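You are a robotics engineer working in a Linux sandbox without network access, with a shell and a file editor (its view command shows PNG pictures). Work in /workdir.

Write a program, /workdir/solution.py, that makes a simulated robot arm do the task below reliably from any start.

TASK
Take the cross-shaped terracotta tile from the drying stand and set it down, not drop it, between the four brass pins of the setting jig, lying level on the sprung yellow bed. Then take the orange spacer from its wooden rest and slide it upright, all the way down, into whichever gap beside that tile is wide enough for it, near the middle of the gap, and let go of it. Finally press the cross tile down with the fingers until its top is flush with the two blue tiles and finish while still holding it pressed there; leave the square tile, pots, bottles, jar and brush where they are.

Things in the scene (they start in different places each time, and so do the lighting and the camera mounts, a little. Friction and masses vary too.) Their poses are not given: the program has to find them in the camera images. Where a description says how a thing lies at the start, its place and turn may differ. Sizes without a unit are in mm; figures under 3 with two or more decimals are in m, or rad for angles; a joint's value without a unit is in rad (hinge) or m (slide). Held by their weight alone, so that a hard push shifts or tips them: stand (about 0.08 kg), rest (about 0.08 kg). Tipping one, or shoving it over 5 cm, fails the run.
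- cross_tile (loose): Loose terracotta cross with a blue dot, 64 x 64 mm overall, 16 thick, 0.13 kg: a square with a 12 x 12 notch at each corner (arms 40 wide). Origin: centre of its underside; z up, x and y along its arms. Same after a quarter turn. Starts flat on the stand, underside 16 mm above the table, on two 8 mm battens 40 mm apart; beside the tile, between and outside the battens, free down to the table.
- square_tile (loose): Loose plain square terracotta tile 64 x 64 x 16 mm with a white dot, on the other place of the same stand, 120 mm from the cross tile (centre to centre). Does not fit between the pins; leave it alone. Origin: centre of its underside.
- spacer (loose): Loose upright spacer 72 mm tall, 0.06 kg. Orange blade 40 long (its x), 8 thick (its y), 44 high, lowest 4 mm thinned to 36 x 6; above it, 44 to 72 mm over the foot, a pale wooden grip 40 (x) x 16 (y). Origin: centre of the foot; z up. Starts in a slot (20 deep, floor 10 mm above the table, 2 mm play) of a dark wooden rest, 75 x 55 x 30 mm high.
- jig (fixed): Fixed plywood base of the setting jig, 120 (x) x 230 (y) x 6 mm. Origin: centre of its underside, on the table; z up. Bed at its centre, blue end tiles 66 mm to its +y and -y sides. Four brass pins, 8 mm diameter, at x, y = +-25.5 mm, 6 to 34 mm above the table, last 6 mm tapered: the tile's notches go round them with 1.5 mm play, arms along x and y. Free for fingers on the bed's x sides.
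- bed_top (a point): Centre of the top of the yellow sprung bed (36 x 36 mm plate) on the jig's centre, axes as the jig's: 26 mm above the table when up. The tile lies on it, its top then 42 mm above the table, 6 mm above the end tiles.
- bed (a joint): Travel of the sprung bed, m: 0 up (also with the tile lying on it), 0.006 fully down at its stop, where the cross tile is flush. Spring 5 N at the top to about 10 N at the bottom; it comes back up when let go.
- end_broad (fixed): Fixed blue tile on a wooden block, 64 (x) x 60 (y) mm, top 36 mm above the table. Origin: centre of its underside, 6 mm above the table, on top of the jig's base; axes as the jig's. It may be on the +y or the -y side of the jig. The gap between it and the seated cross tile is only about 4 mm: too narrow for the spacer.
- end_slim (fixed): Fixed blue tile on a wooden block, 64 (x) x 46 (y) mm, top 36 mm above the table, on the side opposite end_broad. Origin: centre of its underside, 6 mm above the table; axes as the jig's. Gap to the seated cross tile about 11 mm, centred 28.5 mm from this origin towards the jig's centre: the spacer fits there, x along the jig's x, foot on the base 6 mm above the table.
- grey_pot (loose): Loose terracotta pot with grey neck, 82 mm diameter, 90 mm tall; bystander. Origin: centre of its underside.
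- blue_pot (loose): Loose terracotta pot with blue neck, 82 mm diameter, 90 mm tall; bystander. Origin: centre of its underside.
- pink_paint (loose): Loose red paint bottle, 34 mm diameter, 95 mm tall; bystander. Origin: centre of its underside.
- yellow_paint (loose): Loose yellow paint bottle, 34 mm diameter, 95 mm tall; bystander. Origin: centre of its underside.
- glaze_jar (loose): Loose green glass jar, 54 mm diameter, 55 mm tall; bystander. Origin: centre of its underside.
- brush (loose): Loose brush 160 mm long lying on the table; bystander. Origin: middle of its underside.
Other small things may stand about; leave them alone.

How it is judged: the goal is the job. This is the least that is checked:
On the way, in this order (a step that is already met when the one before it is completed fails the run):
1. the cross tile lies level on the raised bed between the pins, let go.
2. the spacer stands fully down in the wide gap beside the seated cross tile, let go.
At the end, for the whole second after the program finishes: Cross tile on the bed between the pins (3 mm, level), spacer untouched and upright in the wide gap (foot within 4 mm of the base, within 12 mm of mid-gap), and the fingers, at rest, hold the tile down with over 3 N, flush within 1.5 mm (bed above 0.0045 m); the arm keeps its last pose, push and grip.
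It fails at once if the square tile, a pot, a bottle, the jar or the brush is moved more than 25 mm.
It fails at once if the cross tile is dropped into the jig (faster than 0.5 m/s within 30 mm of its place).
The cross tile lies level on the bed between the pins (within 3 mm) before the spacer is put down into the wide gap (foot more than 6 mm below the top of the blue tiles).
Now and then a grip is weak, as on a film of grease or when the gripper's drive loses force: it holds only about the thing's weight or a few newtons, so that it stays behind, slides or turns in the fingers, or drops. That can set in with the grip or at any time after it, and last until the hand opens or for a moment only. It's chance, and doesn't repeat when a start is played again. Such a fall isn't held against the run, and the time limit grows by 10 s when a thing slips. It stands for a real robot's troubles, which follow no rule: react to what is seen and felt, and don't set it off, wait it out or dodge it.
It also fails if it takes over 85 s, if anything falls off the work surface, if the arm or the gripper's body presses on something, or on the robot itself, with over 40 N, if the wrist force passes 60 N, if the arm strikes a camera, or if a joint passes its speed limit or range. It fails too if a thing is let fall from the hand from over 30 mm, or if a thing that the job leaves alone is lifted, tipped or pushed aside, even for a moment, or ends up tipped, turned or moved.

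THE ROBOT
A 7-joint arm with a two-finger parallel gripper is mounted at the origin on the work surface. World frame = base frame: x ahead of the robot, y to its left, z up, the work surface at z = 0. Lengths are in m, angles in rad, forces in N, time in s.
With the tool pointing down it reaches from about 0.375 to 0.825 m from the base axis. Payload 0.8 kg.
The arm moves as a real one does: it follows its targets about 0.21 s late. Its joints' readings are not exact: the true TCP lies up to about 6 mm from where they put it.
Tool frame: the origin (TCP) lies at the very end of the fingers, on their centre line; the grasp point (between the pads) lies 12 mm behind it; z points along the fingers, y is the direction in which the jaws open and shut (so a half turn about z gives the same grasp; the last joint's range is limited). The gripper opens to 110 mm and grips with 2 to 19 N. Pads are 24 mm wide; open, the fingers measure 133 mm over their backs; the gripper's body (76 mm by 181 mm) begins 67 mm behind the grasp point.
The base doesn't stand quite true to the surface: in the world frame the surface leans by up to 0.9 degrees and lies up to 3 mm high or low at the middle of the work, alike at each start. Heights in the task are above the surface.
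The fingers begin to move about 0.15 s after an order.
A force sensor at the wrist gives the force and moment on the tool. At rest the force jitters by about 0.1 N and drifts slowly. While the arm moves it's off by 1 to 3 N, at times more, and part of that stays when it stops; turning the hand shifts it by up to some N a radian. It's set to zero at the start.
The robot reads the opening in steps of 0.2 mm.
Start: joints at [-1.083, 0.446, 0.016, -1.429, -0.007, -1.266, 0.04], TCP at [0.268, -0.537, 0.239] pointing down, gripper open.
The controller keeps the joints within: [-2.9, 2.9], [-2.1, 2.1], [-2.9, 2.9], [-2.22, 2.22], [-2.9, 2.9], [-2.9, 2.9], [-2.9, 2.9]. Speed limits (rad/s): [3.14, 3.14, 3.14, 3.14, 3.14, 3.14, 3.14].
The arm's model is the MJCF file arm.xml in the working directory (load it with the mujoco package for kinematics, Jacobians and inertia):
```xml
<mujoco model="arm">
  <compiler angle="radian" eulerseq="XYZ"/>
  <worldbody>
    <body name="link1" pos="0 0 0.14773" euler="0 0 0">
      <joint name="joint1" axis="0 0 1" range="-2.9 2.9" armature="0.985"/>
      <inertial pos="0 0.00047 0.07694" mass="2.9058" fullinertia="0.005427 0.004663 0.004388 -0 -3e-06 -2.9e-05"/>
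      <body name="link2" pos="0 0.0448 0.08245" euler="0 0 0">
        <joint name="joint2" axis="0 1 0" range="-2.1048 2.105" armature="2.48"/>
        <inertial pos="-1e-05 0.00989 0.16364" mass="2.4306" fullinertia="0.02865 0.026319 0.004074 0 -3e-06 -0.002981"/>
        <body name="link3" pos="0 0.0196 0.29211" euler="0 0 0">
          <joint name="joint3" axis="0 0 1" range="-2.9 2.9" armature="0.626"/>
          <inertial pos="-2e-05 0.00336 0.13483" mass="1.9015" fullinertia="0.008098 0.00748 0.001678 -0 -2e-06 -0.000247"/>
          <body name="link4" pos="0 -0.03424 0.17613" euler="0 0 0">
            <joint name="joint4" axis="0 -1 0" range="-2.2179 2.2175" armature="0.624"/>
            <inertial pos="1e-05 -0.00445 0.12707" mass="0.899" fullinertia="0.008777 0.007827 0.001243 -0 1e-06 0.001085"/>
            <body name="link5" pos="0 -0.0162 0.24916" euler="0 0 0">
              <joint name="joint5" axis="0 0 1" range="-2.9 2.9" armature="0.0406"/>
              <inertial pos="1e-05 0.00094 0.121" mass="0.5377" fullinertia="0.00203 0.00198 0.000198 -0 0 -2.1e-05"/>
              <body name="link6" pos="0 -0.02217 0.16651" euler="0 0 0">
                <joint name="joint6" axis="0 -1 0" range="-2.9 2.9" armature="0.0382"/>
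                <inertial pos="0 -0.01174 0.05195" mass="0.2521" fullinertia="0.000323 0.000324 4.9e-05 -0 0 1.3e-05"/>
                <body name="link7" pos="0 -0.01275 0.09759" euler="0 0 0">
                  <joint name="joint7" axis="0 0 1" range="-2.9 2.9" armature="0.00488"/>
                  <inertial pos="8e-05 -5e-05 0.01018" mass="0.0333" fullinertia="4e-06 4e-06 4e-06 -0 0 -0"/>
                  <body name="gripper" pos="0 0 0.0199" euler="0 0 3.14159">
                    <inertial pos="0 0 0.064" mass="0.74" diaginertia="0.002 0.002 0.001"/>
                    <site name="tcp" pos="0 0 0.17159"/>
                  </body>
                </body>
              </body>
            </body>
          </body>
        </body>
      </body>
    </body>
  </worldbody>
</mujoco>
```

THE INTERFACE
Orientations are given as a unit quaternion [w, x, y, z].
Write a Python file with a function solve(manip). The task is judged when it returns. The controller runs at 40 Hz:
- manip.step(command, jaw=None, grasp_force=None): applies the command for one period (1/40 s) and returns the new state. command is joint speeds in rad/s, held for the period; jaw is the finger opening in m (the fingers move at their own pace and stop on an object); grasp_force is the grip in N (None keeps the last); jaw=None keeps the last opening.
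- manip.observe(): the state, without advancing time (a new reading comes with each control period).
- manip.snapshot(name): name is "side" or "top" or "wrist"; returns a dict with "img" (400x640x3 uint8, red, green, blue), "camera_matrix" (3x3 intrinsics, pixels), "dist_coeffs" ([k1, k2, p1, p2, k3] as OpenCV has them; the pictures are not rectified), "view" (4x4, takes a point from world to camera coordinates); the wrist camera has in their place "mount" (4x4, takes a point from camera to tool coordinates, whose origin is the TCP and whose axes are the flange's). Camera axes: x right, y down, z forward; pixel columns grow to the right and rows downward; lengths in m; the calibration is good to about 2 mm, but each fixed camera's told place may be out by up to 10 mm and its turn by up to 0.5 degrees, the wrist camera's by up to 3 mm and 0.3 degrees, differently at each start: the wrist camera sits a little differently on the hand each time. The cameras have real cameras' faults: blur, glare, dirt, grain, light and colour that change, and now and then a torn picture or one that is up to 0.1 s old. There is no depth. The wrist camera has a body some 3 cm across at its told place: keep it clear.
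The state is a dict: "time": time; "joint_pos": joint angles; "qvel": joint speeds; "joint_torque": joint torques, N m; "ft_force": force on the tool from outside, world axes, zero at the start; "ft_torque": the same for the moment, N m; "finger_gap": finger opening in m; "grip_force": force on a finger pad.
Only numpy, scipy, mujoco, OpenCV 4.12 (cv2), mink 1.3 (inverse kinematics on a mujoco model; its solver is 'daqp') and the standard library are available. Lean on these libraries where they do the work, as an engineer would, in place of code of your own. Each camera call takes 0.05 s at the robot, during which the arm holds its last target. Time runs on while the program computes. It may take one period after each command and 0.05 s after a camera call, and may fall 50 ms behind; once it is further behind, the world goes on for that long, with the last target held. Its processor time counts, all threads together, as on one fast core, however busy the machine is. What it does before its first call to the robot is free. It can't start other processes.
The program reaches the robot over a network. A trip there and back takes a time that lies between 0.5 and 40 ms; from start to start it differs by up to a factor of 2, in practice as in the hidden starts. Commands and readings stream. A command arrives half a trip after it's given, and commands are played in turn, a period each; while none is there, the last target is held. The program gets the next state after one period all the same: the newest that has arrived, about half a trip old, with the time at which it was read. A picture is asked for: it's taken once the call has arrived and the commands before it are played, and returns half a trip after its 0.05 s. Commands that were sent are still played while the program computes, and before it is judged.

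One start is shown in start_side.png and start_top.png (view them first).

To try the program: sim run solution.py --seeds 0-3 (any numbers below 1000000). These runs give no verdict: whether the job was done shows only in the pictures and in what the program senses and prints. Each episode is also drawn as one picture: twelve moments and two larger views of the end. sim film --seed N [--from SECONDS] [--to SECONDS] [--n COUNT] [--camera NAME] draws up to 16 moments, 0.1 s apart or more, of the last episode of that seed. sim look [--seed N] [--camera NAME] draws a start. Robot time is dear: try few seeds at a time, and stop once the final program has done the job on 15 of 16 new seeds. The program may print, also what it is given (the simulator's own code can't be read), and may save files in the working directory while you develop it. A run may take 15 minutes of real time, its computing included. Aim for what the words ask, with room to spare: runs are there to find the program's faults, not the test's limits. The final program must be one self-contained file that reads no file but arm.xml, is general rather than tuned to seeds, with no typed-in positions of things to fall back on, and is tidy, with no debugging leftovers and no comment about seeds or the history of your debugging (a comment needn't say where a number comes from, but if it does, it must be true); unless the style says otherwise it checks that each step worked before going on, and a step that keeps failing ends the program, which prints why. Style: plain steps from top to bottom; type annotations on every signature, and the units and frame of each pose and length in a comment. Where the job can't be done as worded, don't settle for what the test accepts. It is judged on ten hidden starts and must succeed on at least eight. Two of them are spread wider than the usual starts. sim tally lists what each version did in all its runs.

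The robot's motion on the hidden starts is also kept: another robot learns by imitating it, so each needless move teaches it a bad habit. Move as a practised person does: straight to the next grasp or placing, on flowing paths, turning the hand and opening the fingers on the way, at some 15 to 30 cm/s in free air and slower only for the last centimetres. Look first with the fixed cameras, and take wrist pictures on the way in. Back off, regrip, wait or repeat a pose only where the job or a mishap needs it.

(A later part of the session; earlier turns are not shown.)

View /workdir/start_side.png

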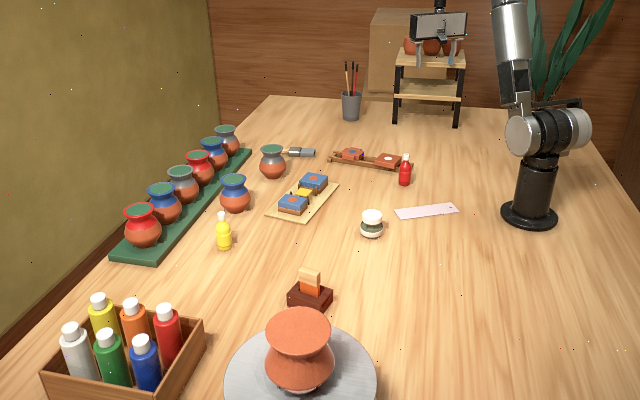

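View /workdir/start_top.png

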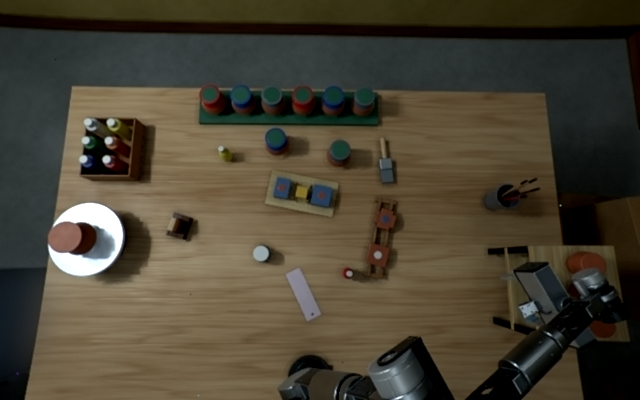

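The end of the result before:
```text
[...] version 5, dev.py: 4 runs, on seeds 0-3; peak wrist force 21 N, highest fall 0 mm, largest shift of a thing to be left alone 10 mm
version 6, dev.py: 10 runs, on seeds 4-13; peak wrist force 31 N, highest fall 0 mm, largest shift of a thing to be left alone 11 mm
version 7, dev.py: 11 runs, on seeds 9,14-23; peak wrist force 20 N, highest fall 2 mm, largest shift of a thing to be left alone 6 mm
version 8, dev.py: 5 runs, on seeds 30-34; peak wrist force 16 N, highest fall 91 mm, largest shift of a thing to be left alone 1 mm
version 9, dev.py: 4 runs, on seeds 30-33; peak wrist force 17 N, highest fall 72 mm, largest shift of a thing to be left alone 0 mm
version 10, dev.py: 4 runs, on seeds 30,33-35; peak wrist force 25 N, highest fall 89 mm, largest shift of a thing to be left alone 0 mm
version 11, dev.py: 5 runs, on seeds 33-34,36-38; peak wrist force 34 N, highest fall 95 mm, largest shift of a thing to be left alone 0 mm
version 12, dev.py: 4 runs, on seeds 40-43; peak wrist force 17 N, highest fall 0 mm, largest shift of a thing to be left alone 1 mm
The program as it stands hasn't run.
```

```bash
cd /workdir && grep -n -i -e "shift" -e "^seed" all.txt | cut -c1-260 | head -120; cat last.txt | head -40; sim --help; sim tally --help
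```

```text
1:seed 10: ran (18.43 s, 0.28 s of it while the program computed)
20:seed 10 drawn, picture: /workdir/pics/film_29_10.png
22:seed 0: ran (19.62 s, 0.29 s of it while the program computed)
40:seed 1: ran (18.39 s, 0.33 s of it while the program computed)
58:seed 2: ran (18.09 s, 0.33 s of it while the program computed)
76:seed 3: ran (18.06 s, 0.33 s of it while the program computed)
94:seed 0 drawn, picture: /workdir/pics/film_33_0.png
95:seed 1 drawn, picture: /workdir/pics/film_33_1.png
96:seed 2 drawn, picture: /workdir/pics/film_33_2.png
97:seed 3 drawn, picture: /workdir/pics/film_33_3.png
99:seed 4: ran (18.82 s, 0.31 s of it while the program computed)
117:seed 5: ran (17.56 s, 0.38 s of it while the program computed)
135:seed 6: ran (18.02 s, 0.3 s of it while the program computed)
154:seed 7: ran (18.91 s, 0.3 s of it while the program computed)
172:seed 8: ran (17.84 s, 0.33 s of it while the program computed)
191:seed 9: ran (4.37 s, 0.32 s of it while the program computed)
198:seed 10: ran (17.62 s, 0.35 s of it while the program computed)
216:seed 11: ran (18.9 s, 0.37 s of it while the program computed)
235:seed 12: ran (18.12 s, 0.27 s of it while the program computed)
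253:seed 13: ran (17.86 s, 0.3 s of it while the program computed)
271:seed 4 drawn, picture: /workdir/pics/film_43_4.png
272:seed 5 drawn, picture: /workdir/pics/film_43_5.png
273:seed 6 drawn, picture: /workdir/pics/film_43_6.png
274:seed 7 drawn, picture: /workdir/pics/film_43_7.png
275:seed 8 drawn, picture: /workdir/pics/film_43_8.png
276:seed 9 drawn, picture: /workdir/pics/film_43_9.png
277:seed 10 drawn, picture: /workdir/pics/film_43_10.png
278:seed 11 drawn, picture: /workdir/pics/film_43_11.png
279:seed 12 drawn, picture: /workdir/pics/film_43_12.png
280:seed 13 drawn, picture: /workdir/pics/film_43_13.png
282:seed 9: ran (18.99 s, 0.34 s of it while the program computed)
301:seed 9 drawn, picture: /workdir/pics/film_44_9.png
303:seed 14: ran (20.74 s, 0.29 s of it while the program computed)
327:seed 15: ran (18.44 s, 0.32 s of it while the program computed)
346:seed 16: ran (17.62 s, 0.32 s of it while the program computed)
364:seed 17: ran (22.15 s, 0.42 s of it while the program computed)
388:seed 18: ran (19.44 s, 0.29 s of it while the program computed)
406:seed 19: ran (19.13 s, 0.33 s of it while the program computed)
425:seed 20: ran (17.72 s, 0.37 s of it while the program computed)
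444:seed 21: ran (18.93 s, 0.4 s of it while the program computed)
463:seed 22: ran (20.73 s, 0.4 s of it while the program computed)
487:seed 23: ran (18.2 s, 0.42 s of it while the program computed)
505:seed 14 drawn, picture: /workdir/pics/film_54_14.png
506:seed 15 drawn, picture: /workdir/pics/film_54_15.png
507:seed 16 drawn, picture: /workdir/pics/film_54_16.png
508:seed 17 drawn, picture: /workdir/pics/film_54_17.png
509:seed 18 drawn, picture: /workdir/pics/film_54_18.png
510:seed 19 drawn, picture: /workdir/pics/film_54_19.png
511:seed 20 drawn, picture: /workdir/pics/film_54_20.png
512:seed 21 drawn, picture: /workdir/pics/film_54_21.png
513:seed 22 drawn, picture: /workdir/pics/film_54_22.png
514:seed 23 drawn, picture: /workdir/pics/film_54_23.png
516:seed 30: ran (14.96 s, 0.38 s of it while the program computed)
532:seed 31: ran (14.82 s, 0.36 s of it while the program computed)
547:seed 32: ran (15.29 s, 0.38 s of it while the program computed)
567:seed 30 drawn, picture: /workdir/pics/film_57_30.png
568:seed 31 drawn, picture: /workdir/pics/film_57_31.png
569:seed 32 drawn, picture: /workdir/pics/film_57_32.png
571:seed 33: ran (23.87 s, 0.43 s of it while the program computed)
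599:seed 34: ran (22.92 s, 0.47 s of it while the program computed)
623:seed 33 drawn, picture: /workdir/pics/film_59_33.png
624:seed 34 drawn, picture: /workdir/pics/film_59_34.png
626:seed 30: ran (21.63 s, 0.55 s of it while the program computed)
675:seed 31: ran (21.37 s, 0.47 s of it while the program computed)
698:seed 32: ran (22.69 s, 0.91 s of it while the program computed)
726:seed 33: ran (18.96 s, 0.87 s of it while the program computed)
758:seed 30 drawn, picture: /workdir/pics/film_63_30.png
759:seed 31 drawn, picture: /workdir/pics/film_63_31.png
760:seed 32 drawn, picture: /workdir/pics/film_63_32.png
761:seed 33 drawn, picture: /workdir/pics/film_63_33.png
763:seed 30: ran (16.67 s, 0.51 s of it while the program computed)
782:seed 30 drawn, picture: /workdir/pics/film_64_30.png
784:seed 33: ran (27.82 s, 0.58 s of it while the program computed)
841:seed 34: ran (22.22 s, 0.61 s of it while the program computed)
884:seed 35: ran (19.46 s, 0.53 s of it while the program computed)
904:seed 33 drawn, picture: /workdir/pics/film_67_33.png
905:seed 34 drawn, picture: /workdir/pics/film_67_34.png
906:seed 35 drawn, picture: /workdir/pics/film_67_35.png
908:seed 33: ran (22.09 s, 0.51 s of it while the program computed)
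953:seed 34: ran (26.52 s, 0.44 s of it while the program computed)
981:seed 33 drawn, picture: /workdir/pics/film_69_33.png
982:seed 34 drawn, picture: /workdir/pics/film_69_34.png
984:seed 36: ran (27.14 s, 0.82 s of it while the program computed)
1008:seed 37: ran (22.79 s, 1.01 s of it while the program computed)
1036:seed 38: ran (28.93 s, 0.68 s of it while the program computed)
1062:seed 36 drawn, picture: /workdir/pics/film_72_36.png
1063:seed 37 drawn, picture: /workdir/pics/film_72_37.png
1064:seed 38 drawn, picture: /workdir/pics/film_72_38.png
1066:seed 40: ran (18.45 s, 0.35 s of it while the program computed)
1086:seed 41: ran (18.33 s, 0.38 s of it while the program computed)
1106:seed 42: ran (17.89 s, 0.41 s of it while the program computed)
1126:seed 43: ran (18.81 s, 0.4 s of it while the program computed)
1146:seed 40 drawn, picture: /workdir/pics/film_76_40.png
1147:seed 41 drawn, picture: /workdir/pics/film_76_41.png
1148:seed 42 drawn, picture: /workdir/pics/film_76_42.png
1149:seed 43 drawn, picture: /workdir/pics/film_76_43.png
seed 40: ran (18.45 s, 0.35 s of it while the program computed)
  peaks (forces smoothed over 0.04 s; joint_speed as a share of its limit): {'wrist_N': 16.86, 'joint_speed': 0.38}
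  printed:
      t=2.5 pic2 TILE [ 583.6 -228.5   17. ] yaw -176.5 tilt 0.1 score 1.00
      on bed [  83.3 -194.4   17. ] False
      t=6.0 pic3 TILE [549.8 -19.6  58. ] yaw -103.2 tilt 0.3 score 0.99
      t=6.0 pic3 EVEN_JIG [565.4  -6.5   3.5] yaw -13.0 tilt 0.3 score 0.99
      t=6.0 pic3 JIG [565.5  -5.9   2.8] yaw 167.0 tilt 0.6 score 0.97
      short -0.5 [-0.1 -0.4  3.2]
      t=7.3 pic4 TILE [566.8  -5.6  27.8] yaw -103.0 tilt 1.6 score 0.96
      on bed [-1.1 -0.8 25. ] True
      t=9.8 pic5 RESTING_SPACER [405.5 233.5  12.4] yaw 26.1 tilt 0.1 score 0.68
      t=13.2 pic6 EVEN_JIG [563.4  -5.9   3.3] yaw 167.3 tilt 0.0 score 0.98
      t=13.2 pic6 JIG [563.5  -5.3   2.9] yaw 167.2 tilt 0.6 score 0.91
      t=13.2 pic6 TILE [564.4  -5.5  28.9] yaw 167.8 tilt 0.6 score 0.85
      on bed [-1.  -0.3 26. ] True
      short -0.2 [-0.6  0.   4.2]
    Done: the tile is held flush and the spacer stands in the wide gap.
      end [-4.1  3.1 16. ] min grip in carry 18.975047171115875
    /workdir/data/r_1799223052230844305.pkl
seed 41: ran (18.33 s, 0.38 s of it while the program computed)
  peaks (forces smoothed over 0.04 s; joint_speed as a share of its limit): {'wrist_N': 16.82, 'joint_speed': 0.3}
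  printed:
      t=2.3 pic2 TILE [ 546.1 -308.7   22.5] yaw 172.8 tilt 0.1 score 0.98
      on bed [ -45.2 -350.    22.5] False
      t=6.2 pic3 TILE [534.7  45.   55.5] yaw -80.7 tilt 0.5 score 0.94
      t=6.2 pic3 EVEN_JIG [545.5  43.1   7.9] yaw 9.0 tilt 0.3 score 0.88
      t=6.2 pic3 JIG [545.5  43.6   6.8] yaw -171.0 tilt 0.9 score 0.72
      short 0.4 [-0.9  0.4  3.4]
      t=7.5 pic4 TILE [546.6  43.8  33.6] yaw -81.2 tilt 1.0 score 0.95
      on bed [-1.3 -0.4 26.7] True
      t=9.4 pic5 RESTING_SPACER [452.7 283.9  16.9] yaw -17.5 tilt 0.2 score 0.73
      t=12.6 pic6 EVEN_JIG [547.2  44.3   8.1] yaw -171.0 tilt 0.3 score 1.00
      t=12.6 pic6 JIG [546.7  45.    8.1] yaw -171.1 tilt 1.2 score 0.94
      t=12.6 pic6 TILE [548.3  45.6  34.1] yaw -169.8 tilt 1.2 score 0.82
      on bed [-1.3 -0.7 26. ] True
      short -1.2 [-1.5 -0.3  7.7]
    Done: the tile is held flush and the spacer stands in the wide gap.
      end [-5.9  0.5 16.3] min grip in carry 18.989360332489014
    /workdir/data/r_1799223053876443522.pkl
usage: sim [-h] {run,look,film,tally} ...

positional arguments:
  {run,look,film,tally}

options:
  -h, --help            show this help message and exit
usage: sim tally [-h] [program]

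positional arguments:
  program

options:
  -h, --help  show this help message and exit
```

```bash
cd /workdir && sim film --help; sim film --seed 0 --n 2 --camera top; sim tally dev.py | tail -3
```

```text
usage: sim film [-h] [--seed SEED] [--from START] [--to STOP] [--n N]
                [--camera CAMERA]

options:
  -h, --help       show this help message and exit
  --seed SEED
  --from START
  --to STOP
  --n N
  --camera CAMERA
picture: /workdir/pics/part_2_0.png
version 10, dev.py: 4 runs, on seeds 30,33-35; peak wrist force 25 N, highest fall 89 mm, largest shift of a thing to be left alone 0 mm
version 11, dev.py: 5 runs, on seeds 33-34,36-38; peak wrist force 34 N, highest fall 95 mm, largest shift of a thing to be left alone 0 mm
version 12, dev.py as it stands: 4 runs, on seeds 40-43; peak wrist force 17 N, highest fall 0 mm, largest shift of a thing to be left alone 1 mm
```

View /workdir/pics/part_2_0.png

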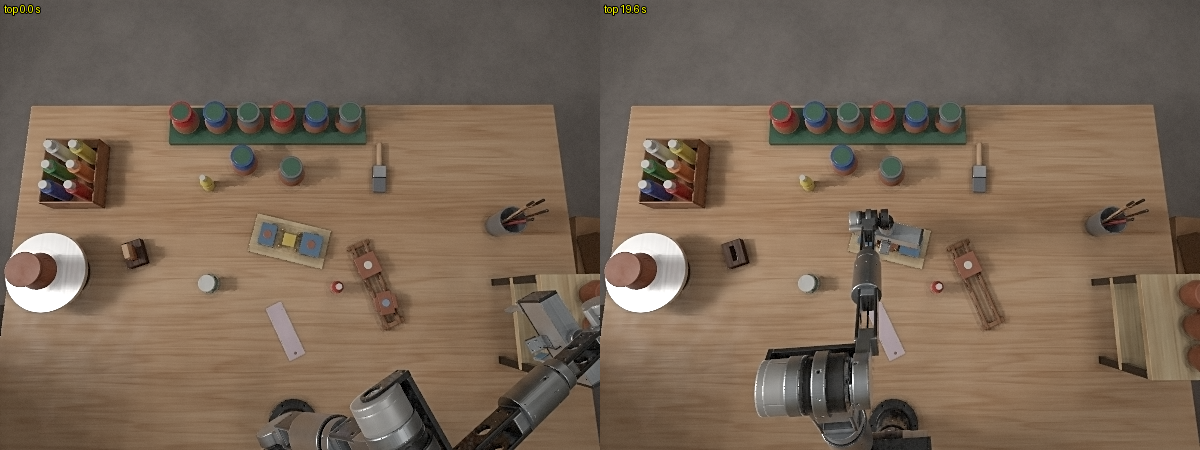

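```bash
cd /workdir && cat > shift.py <<'P'
import sys,subprocess,cv2,numpy as np
out=[]
for s in sys.argv[1:]:
    f=subprocess.run(f'sim film --seed {s} --n 2 --camera top',shell=True,capture_output=True,text=True).stdout.split()[-1]
    im=cv2.imread(f); a,b=im[:,:600],im[:,600:]
    d=np.clip(cv2.absdiff(a,b).astype(int)*3,0,255).astype(np.uint8)
    o=cv2.addWeighted(a,0.35,d,1,0)[100:400,70:520].copy()
    cv2.putText(o,s,(5,20),0,0.7,(0,255,255),2); out.append(o)
while len(out)%4: out.append(out[0]*0)
cv2.imwrite('pics/m0.png',np.vstack([np.hstack(out[i:i+4]) for i in range(0,len(out),4)]))
P
python shift.py 0 1 2 3 4 5 6 7 8 9 10 11
```

View /workdir/pics/m0.png

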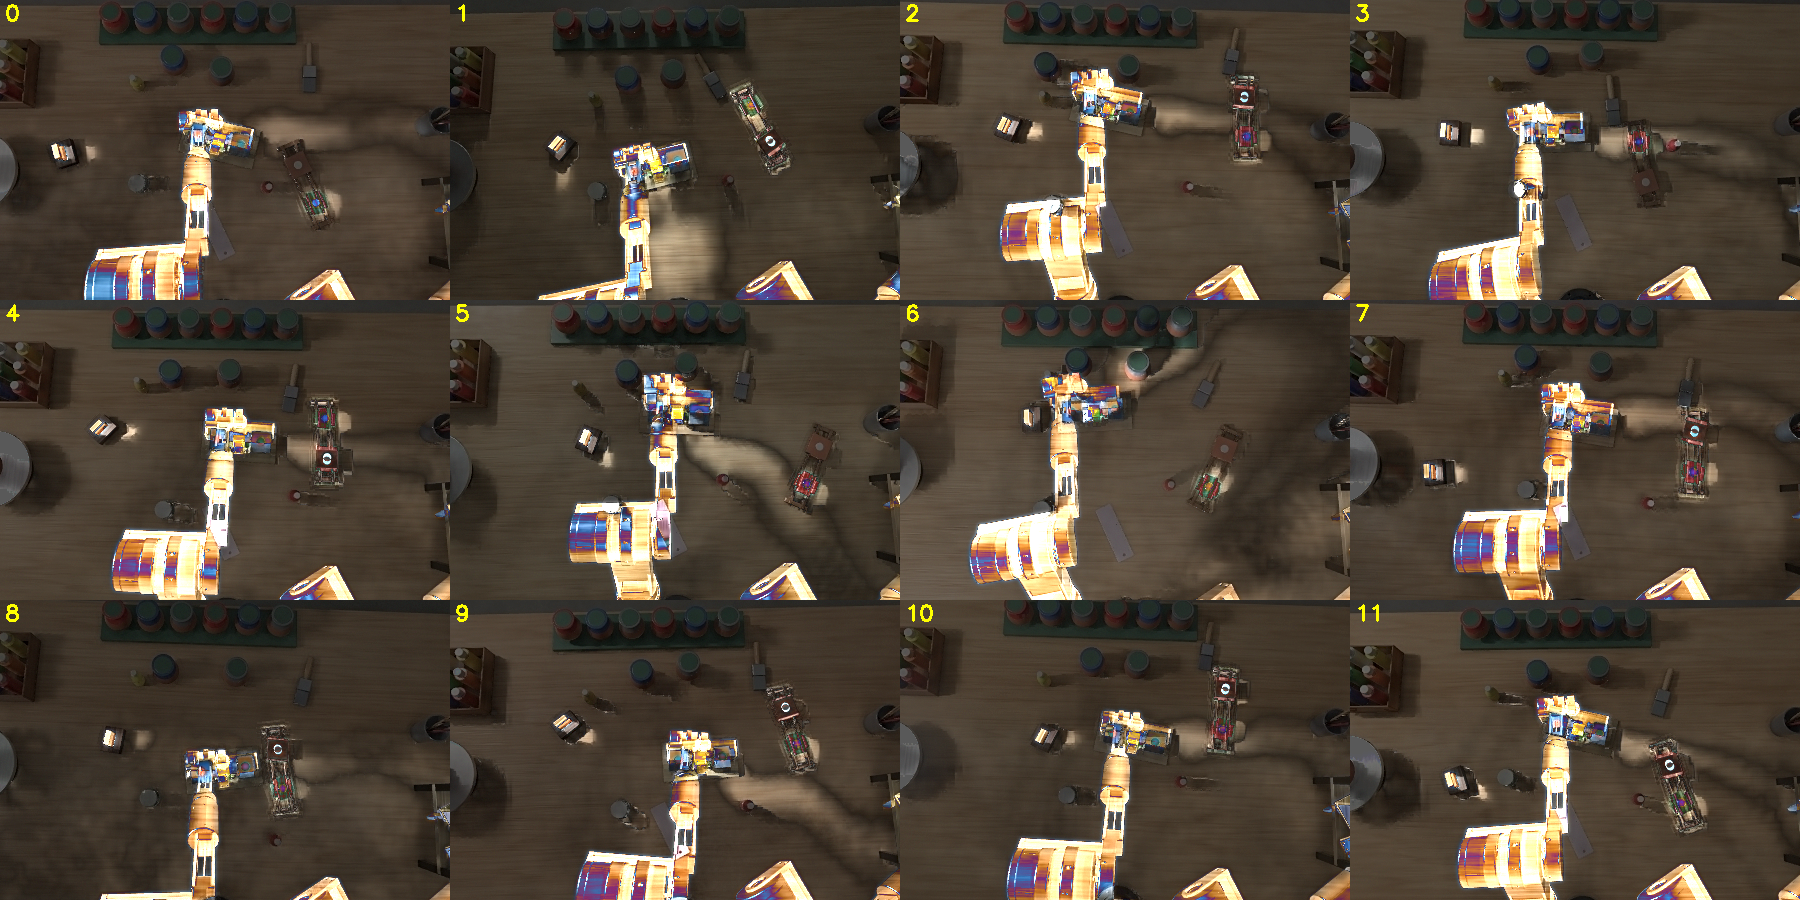

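```bash
cd /workdir && python shift.py 14 15 16 17 18 19 20 21 22 23 40 41 42 43 33 34; cat show.py; python show.py t 2 2.0 5.0 40
```

View /workdir/pics/m0.png

```text
import sys; from viz import *; from solution import *
np.set_printoptions(precision=1,suppress=True,linewidth=200)
def run(s): return pickle.load(open(f'/workdir/data/run{s}.pkl','rb'))
def pics(s,sel=None):
    log,fits,ps=run(s); out=[]
    for i,(sh,view,t,T) in enumerate(ps):
        if 'mount' not in sh or (sel and i not in sel): continue
        p=Picture(sh,view); im=cv2.resize(cv2.convertScaleAbs(sh['img'],alpha=150/np.median(sh['img'][100:300,130:510,0])),None,fx=3,fy=3,interpolation=cv2.INTER_CUBIC)
        for k,name,pose,sc,g,o,op in fits:
            if k==i:
                p.open=np.unpackbits(op).reshape(400,640); e=measure_edges(p,o,pose,2)[0]
                for u in p.project(transform(pose,e['point'])): cv2.circle(im,tuple(np.int32((u+.5)*3)),1,(0,255,0) if sc>.55 else (255,0,255),-1)
        im=im[330:950,600:1320].copy(); cv2.putText(im,f'{s}:{i} t={t:.1f}',(5,25),0,.8,(255,255,255),2); out.append(im)
    return out
def trace(s,a,b,n=2):
    for st,T,ref,jaw,trim,dl in run(s)[0][::n]:
        if a<=st['time']<=b: print(f"{st['time']:.2f}",T[:3,3]*1e3,'err',(T[:3,3]-dl[:3])*1e3,'trim',trim[:2]*1e3,'F',st['ft_force'],f"gap {st['finger_gap']*1e3:.1f} gf {st['grip_force']:.1f}")
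if __name__=='__main__':
    if sys.argv[1]=='p': mont(sum([pics(s) for s in sys.argv[2:]],[]),3,'m0.png',.85)
    else: trace(sys.argv[2],*map(float,sys.argv[3:5]),int(sys.argv[5]))
2.51 [ 542.9 -373.9  111.2] err [ 2.4 -0.9  0. ] trim [0. 0.] F [ 0.3 -0.2  0.7] gap 84.0 gf 0.0
3.51 [ 534.9 -369.5   16.9] err [-1.2 -0.2  0. ] trim [0. 0.] F [-2.9 -0.3 11. ] gap 68.6 gf 5.6
4.51 [ 545.9 -329.1  120.6] err [2.1 2.9 2.6] trim [0. 0.] F [-1.9 -0.2 -0.2] gap 64.0 gf 19.0
```

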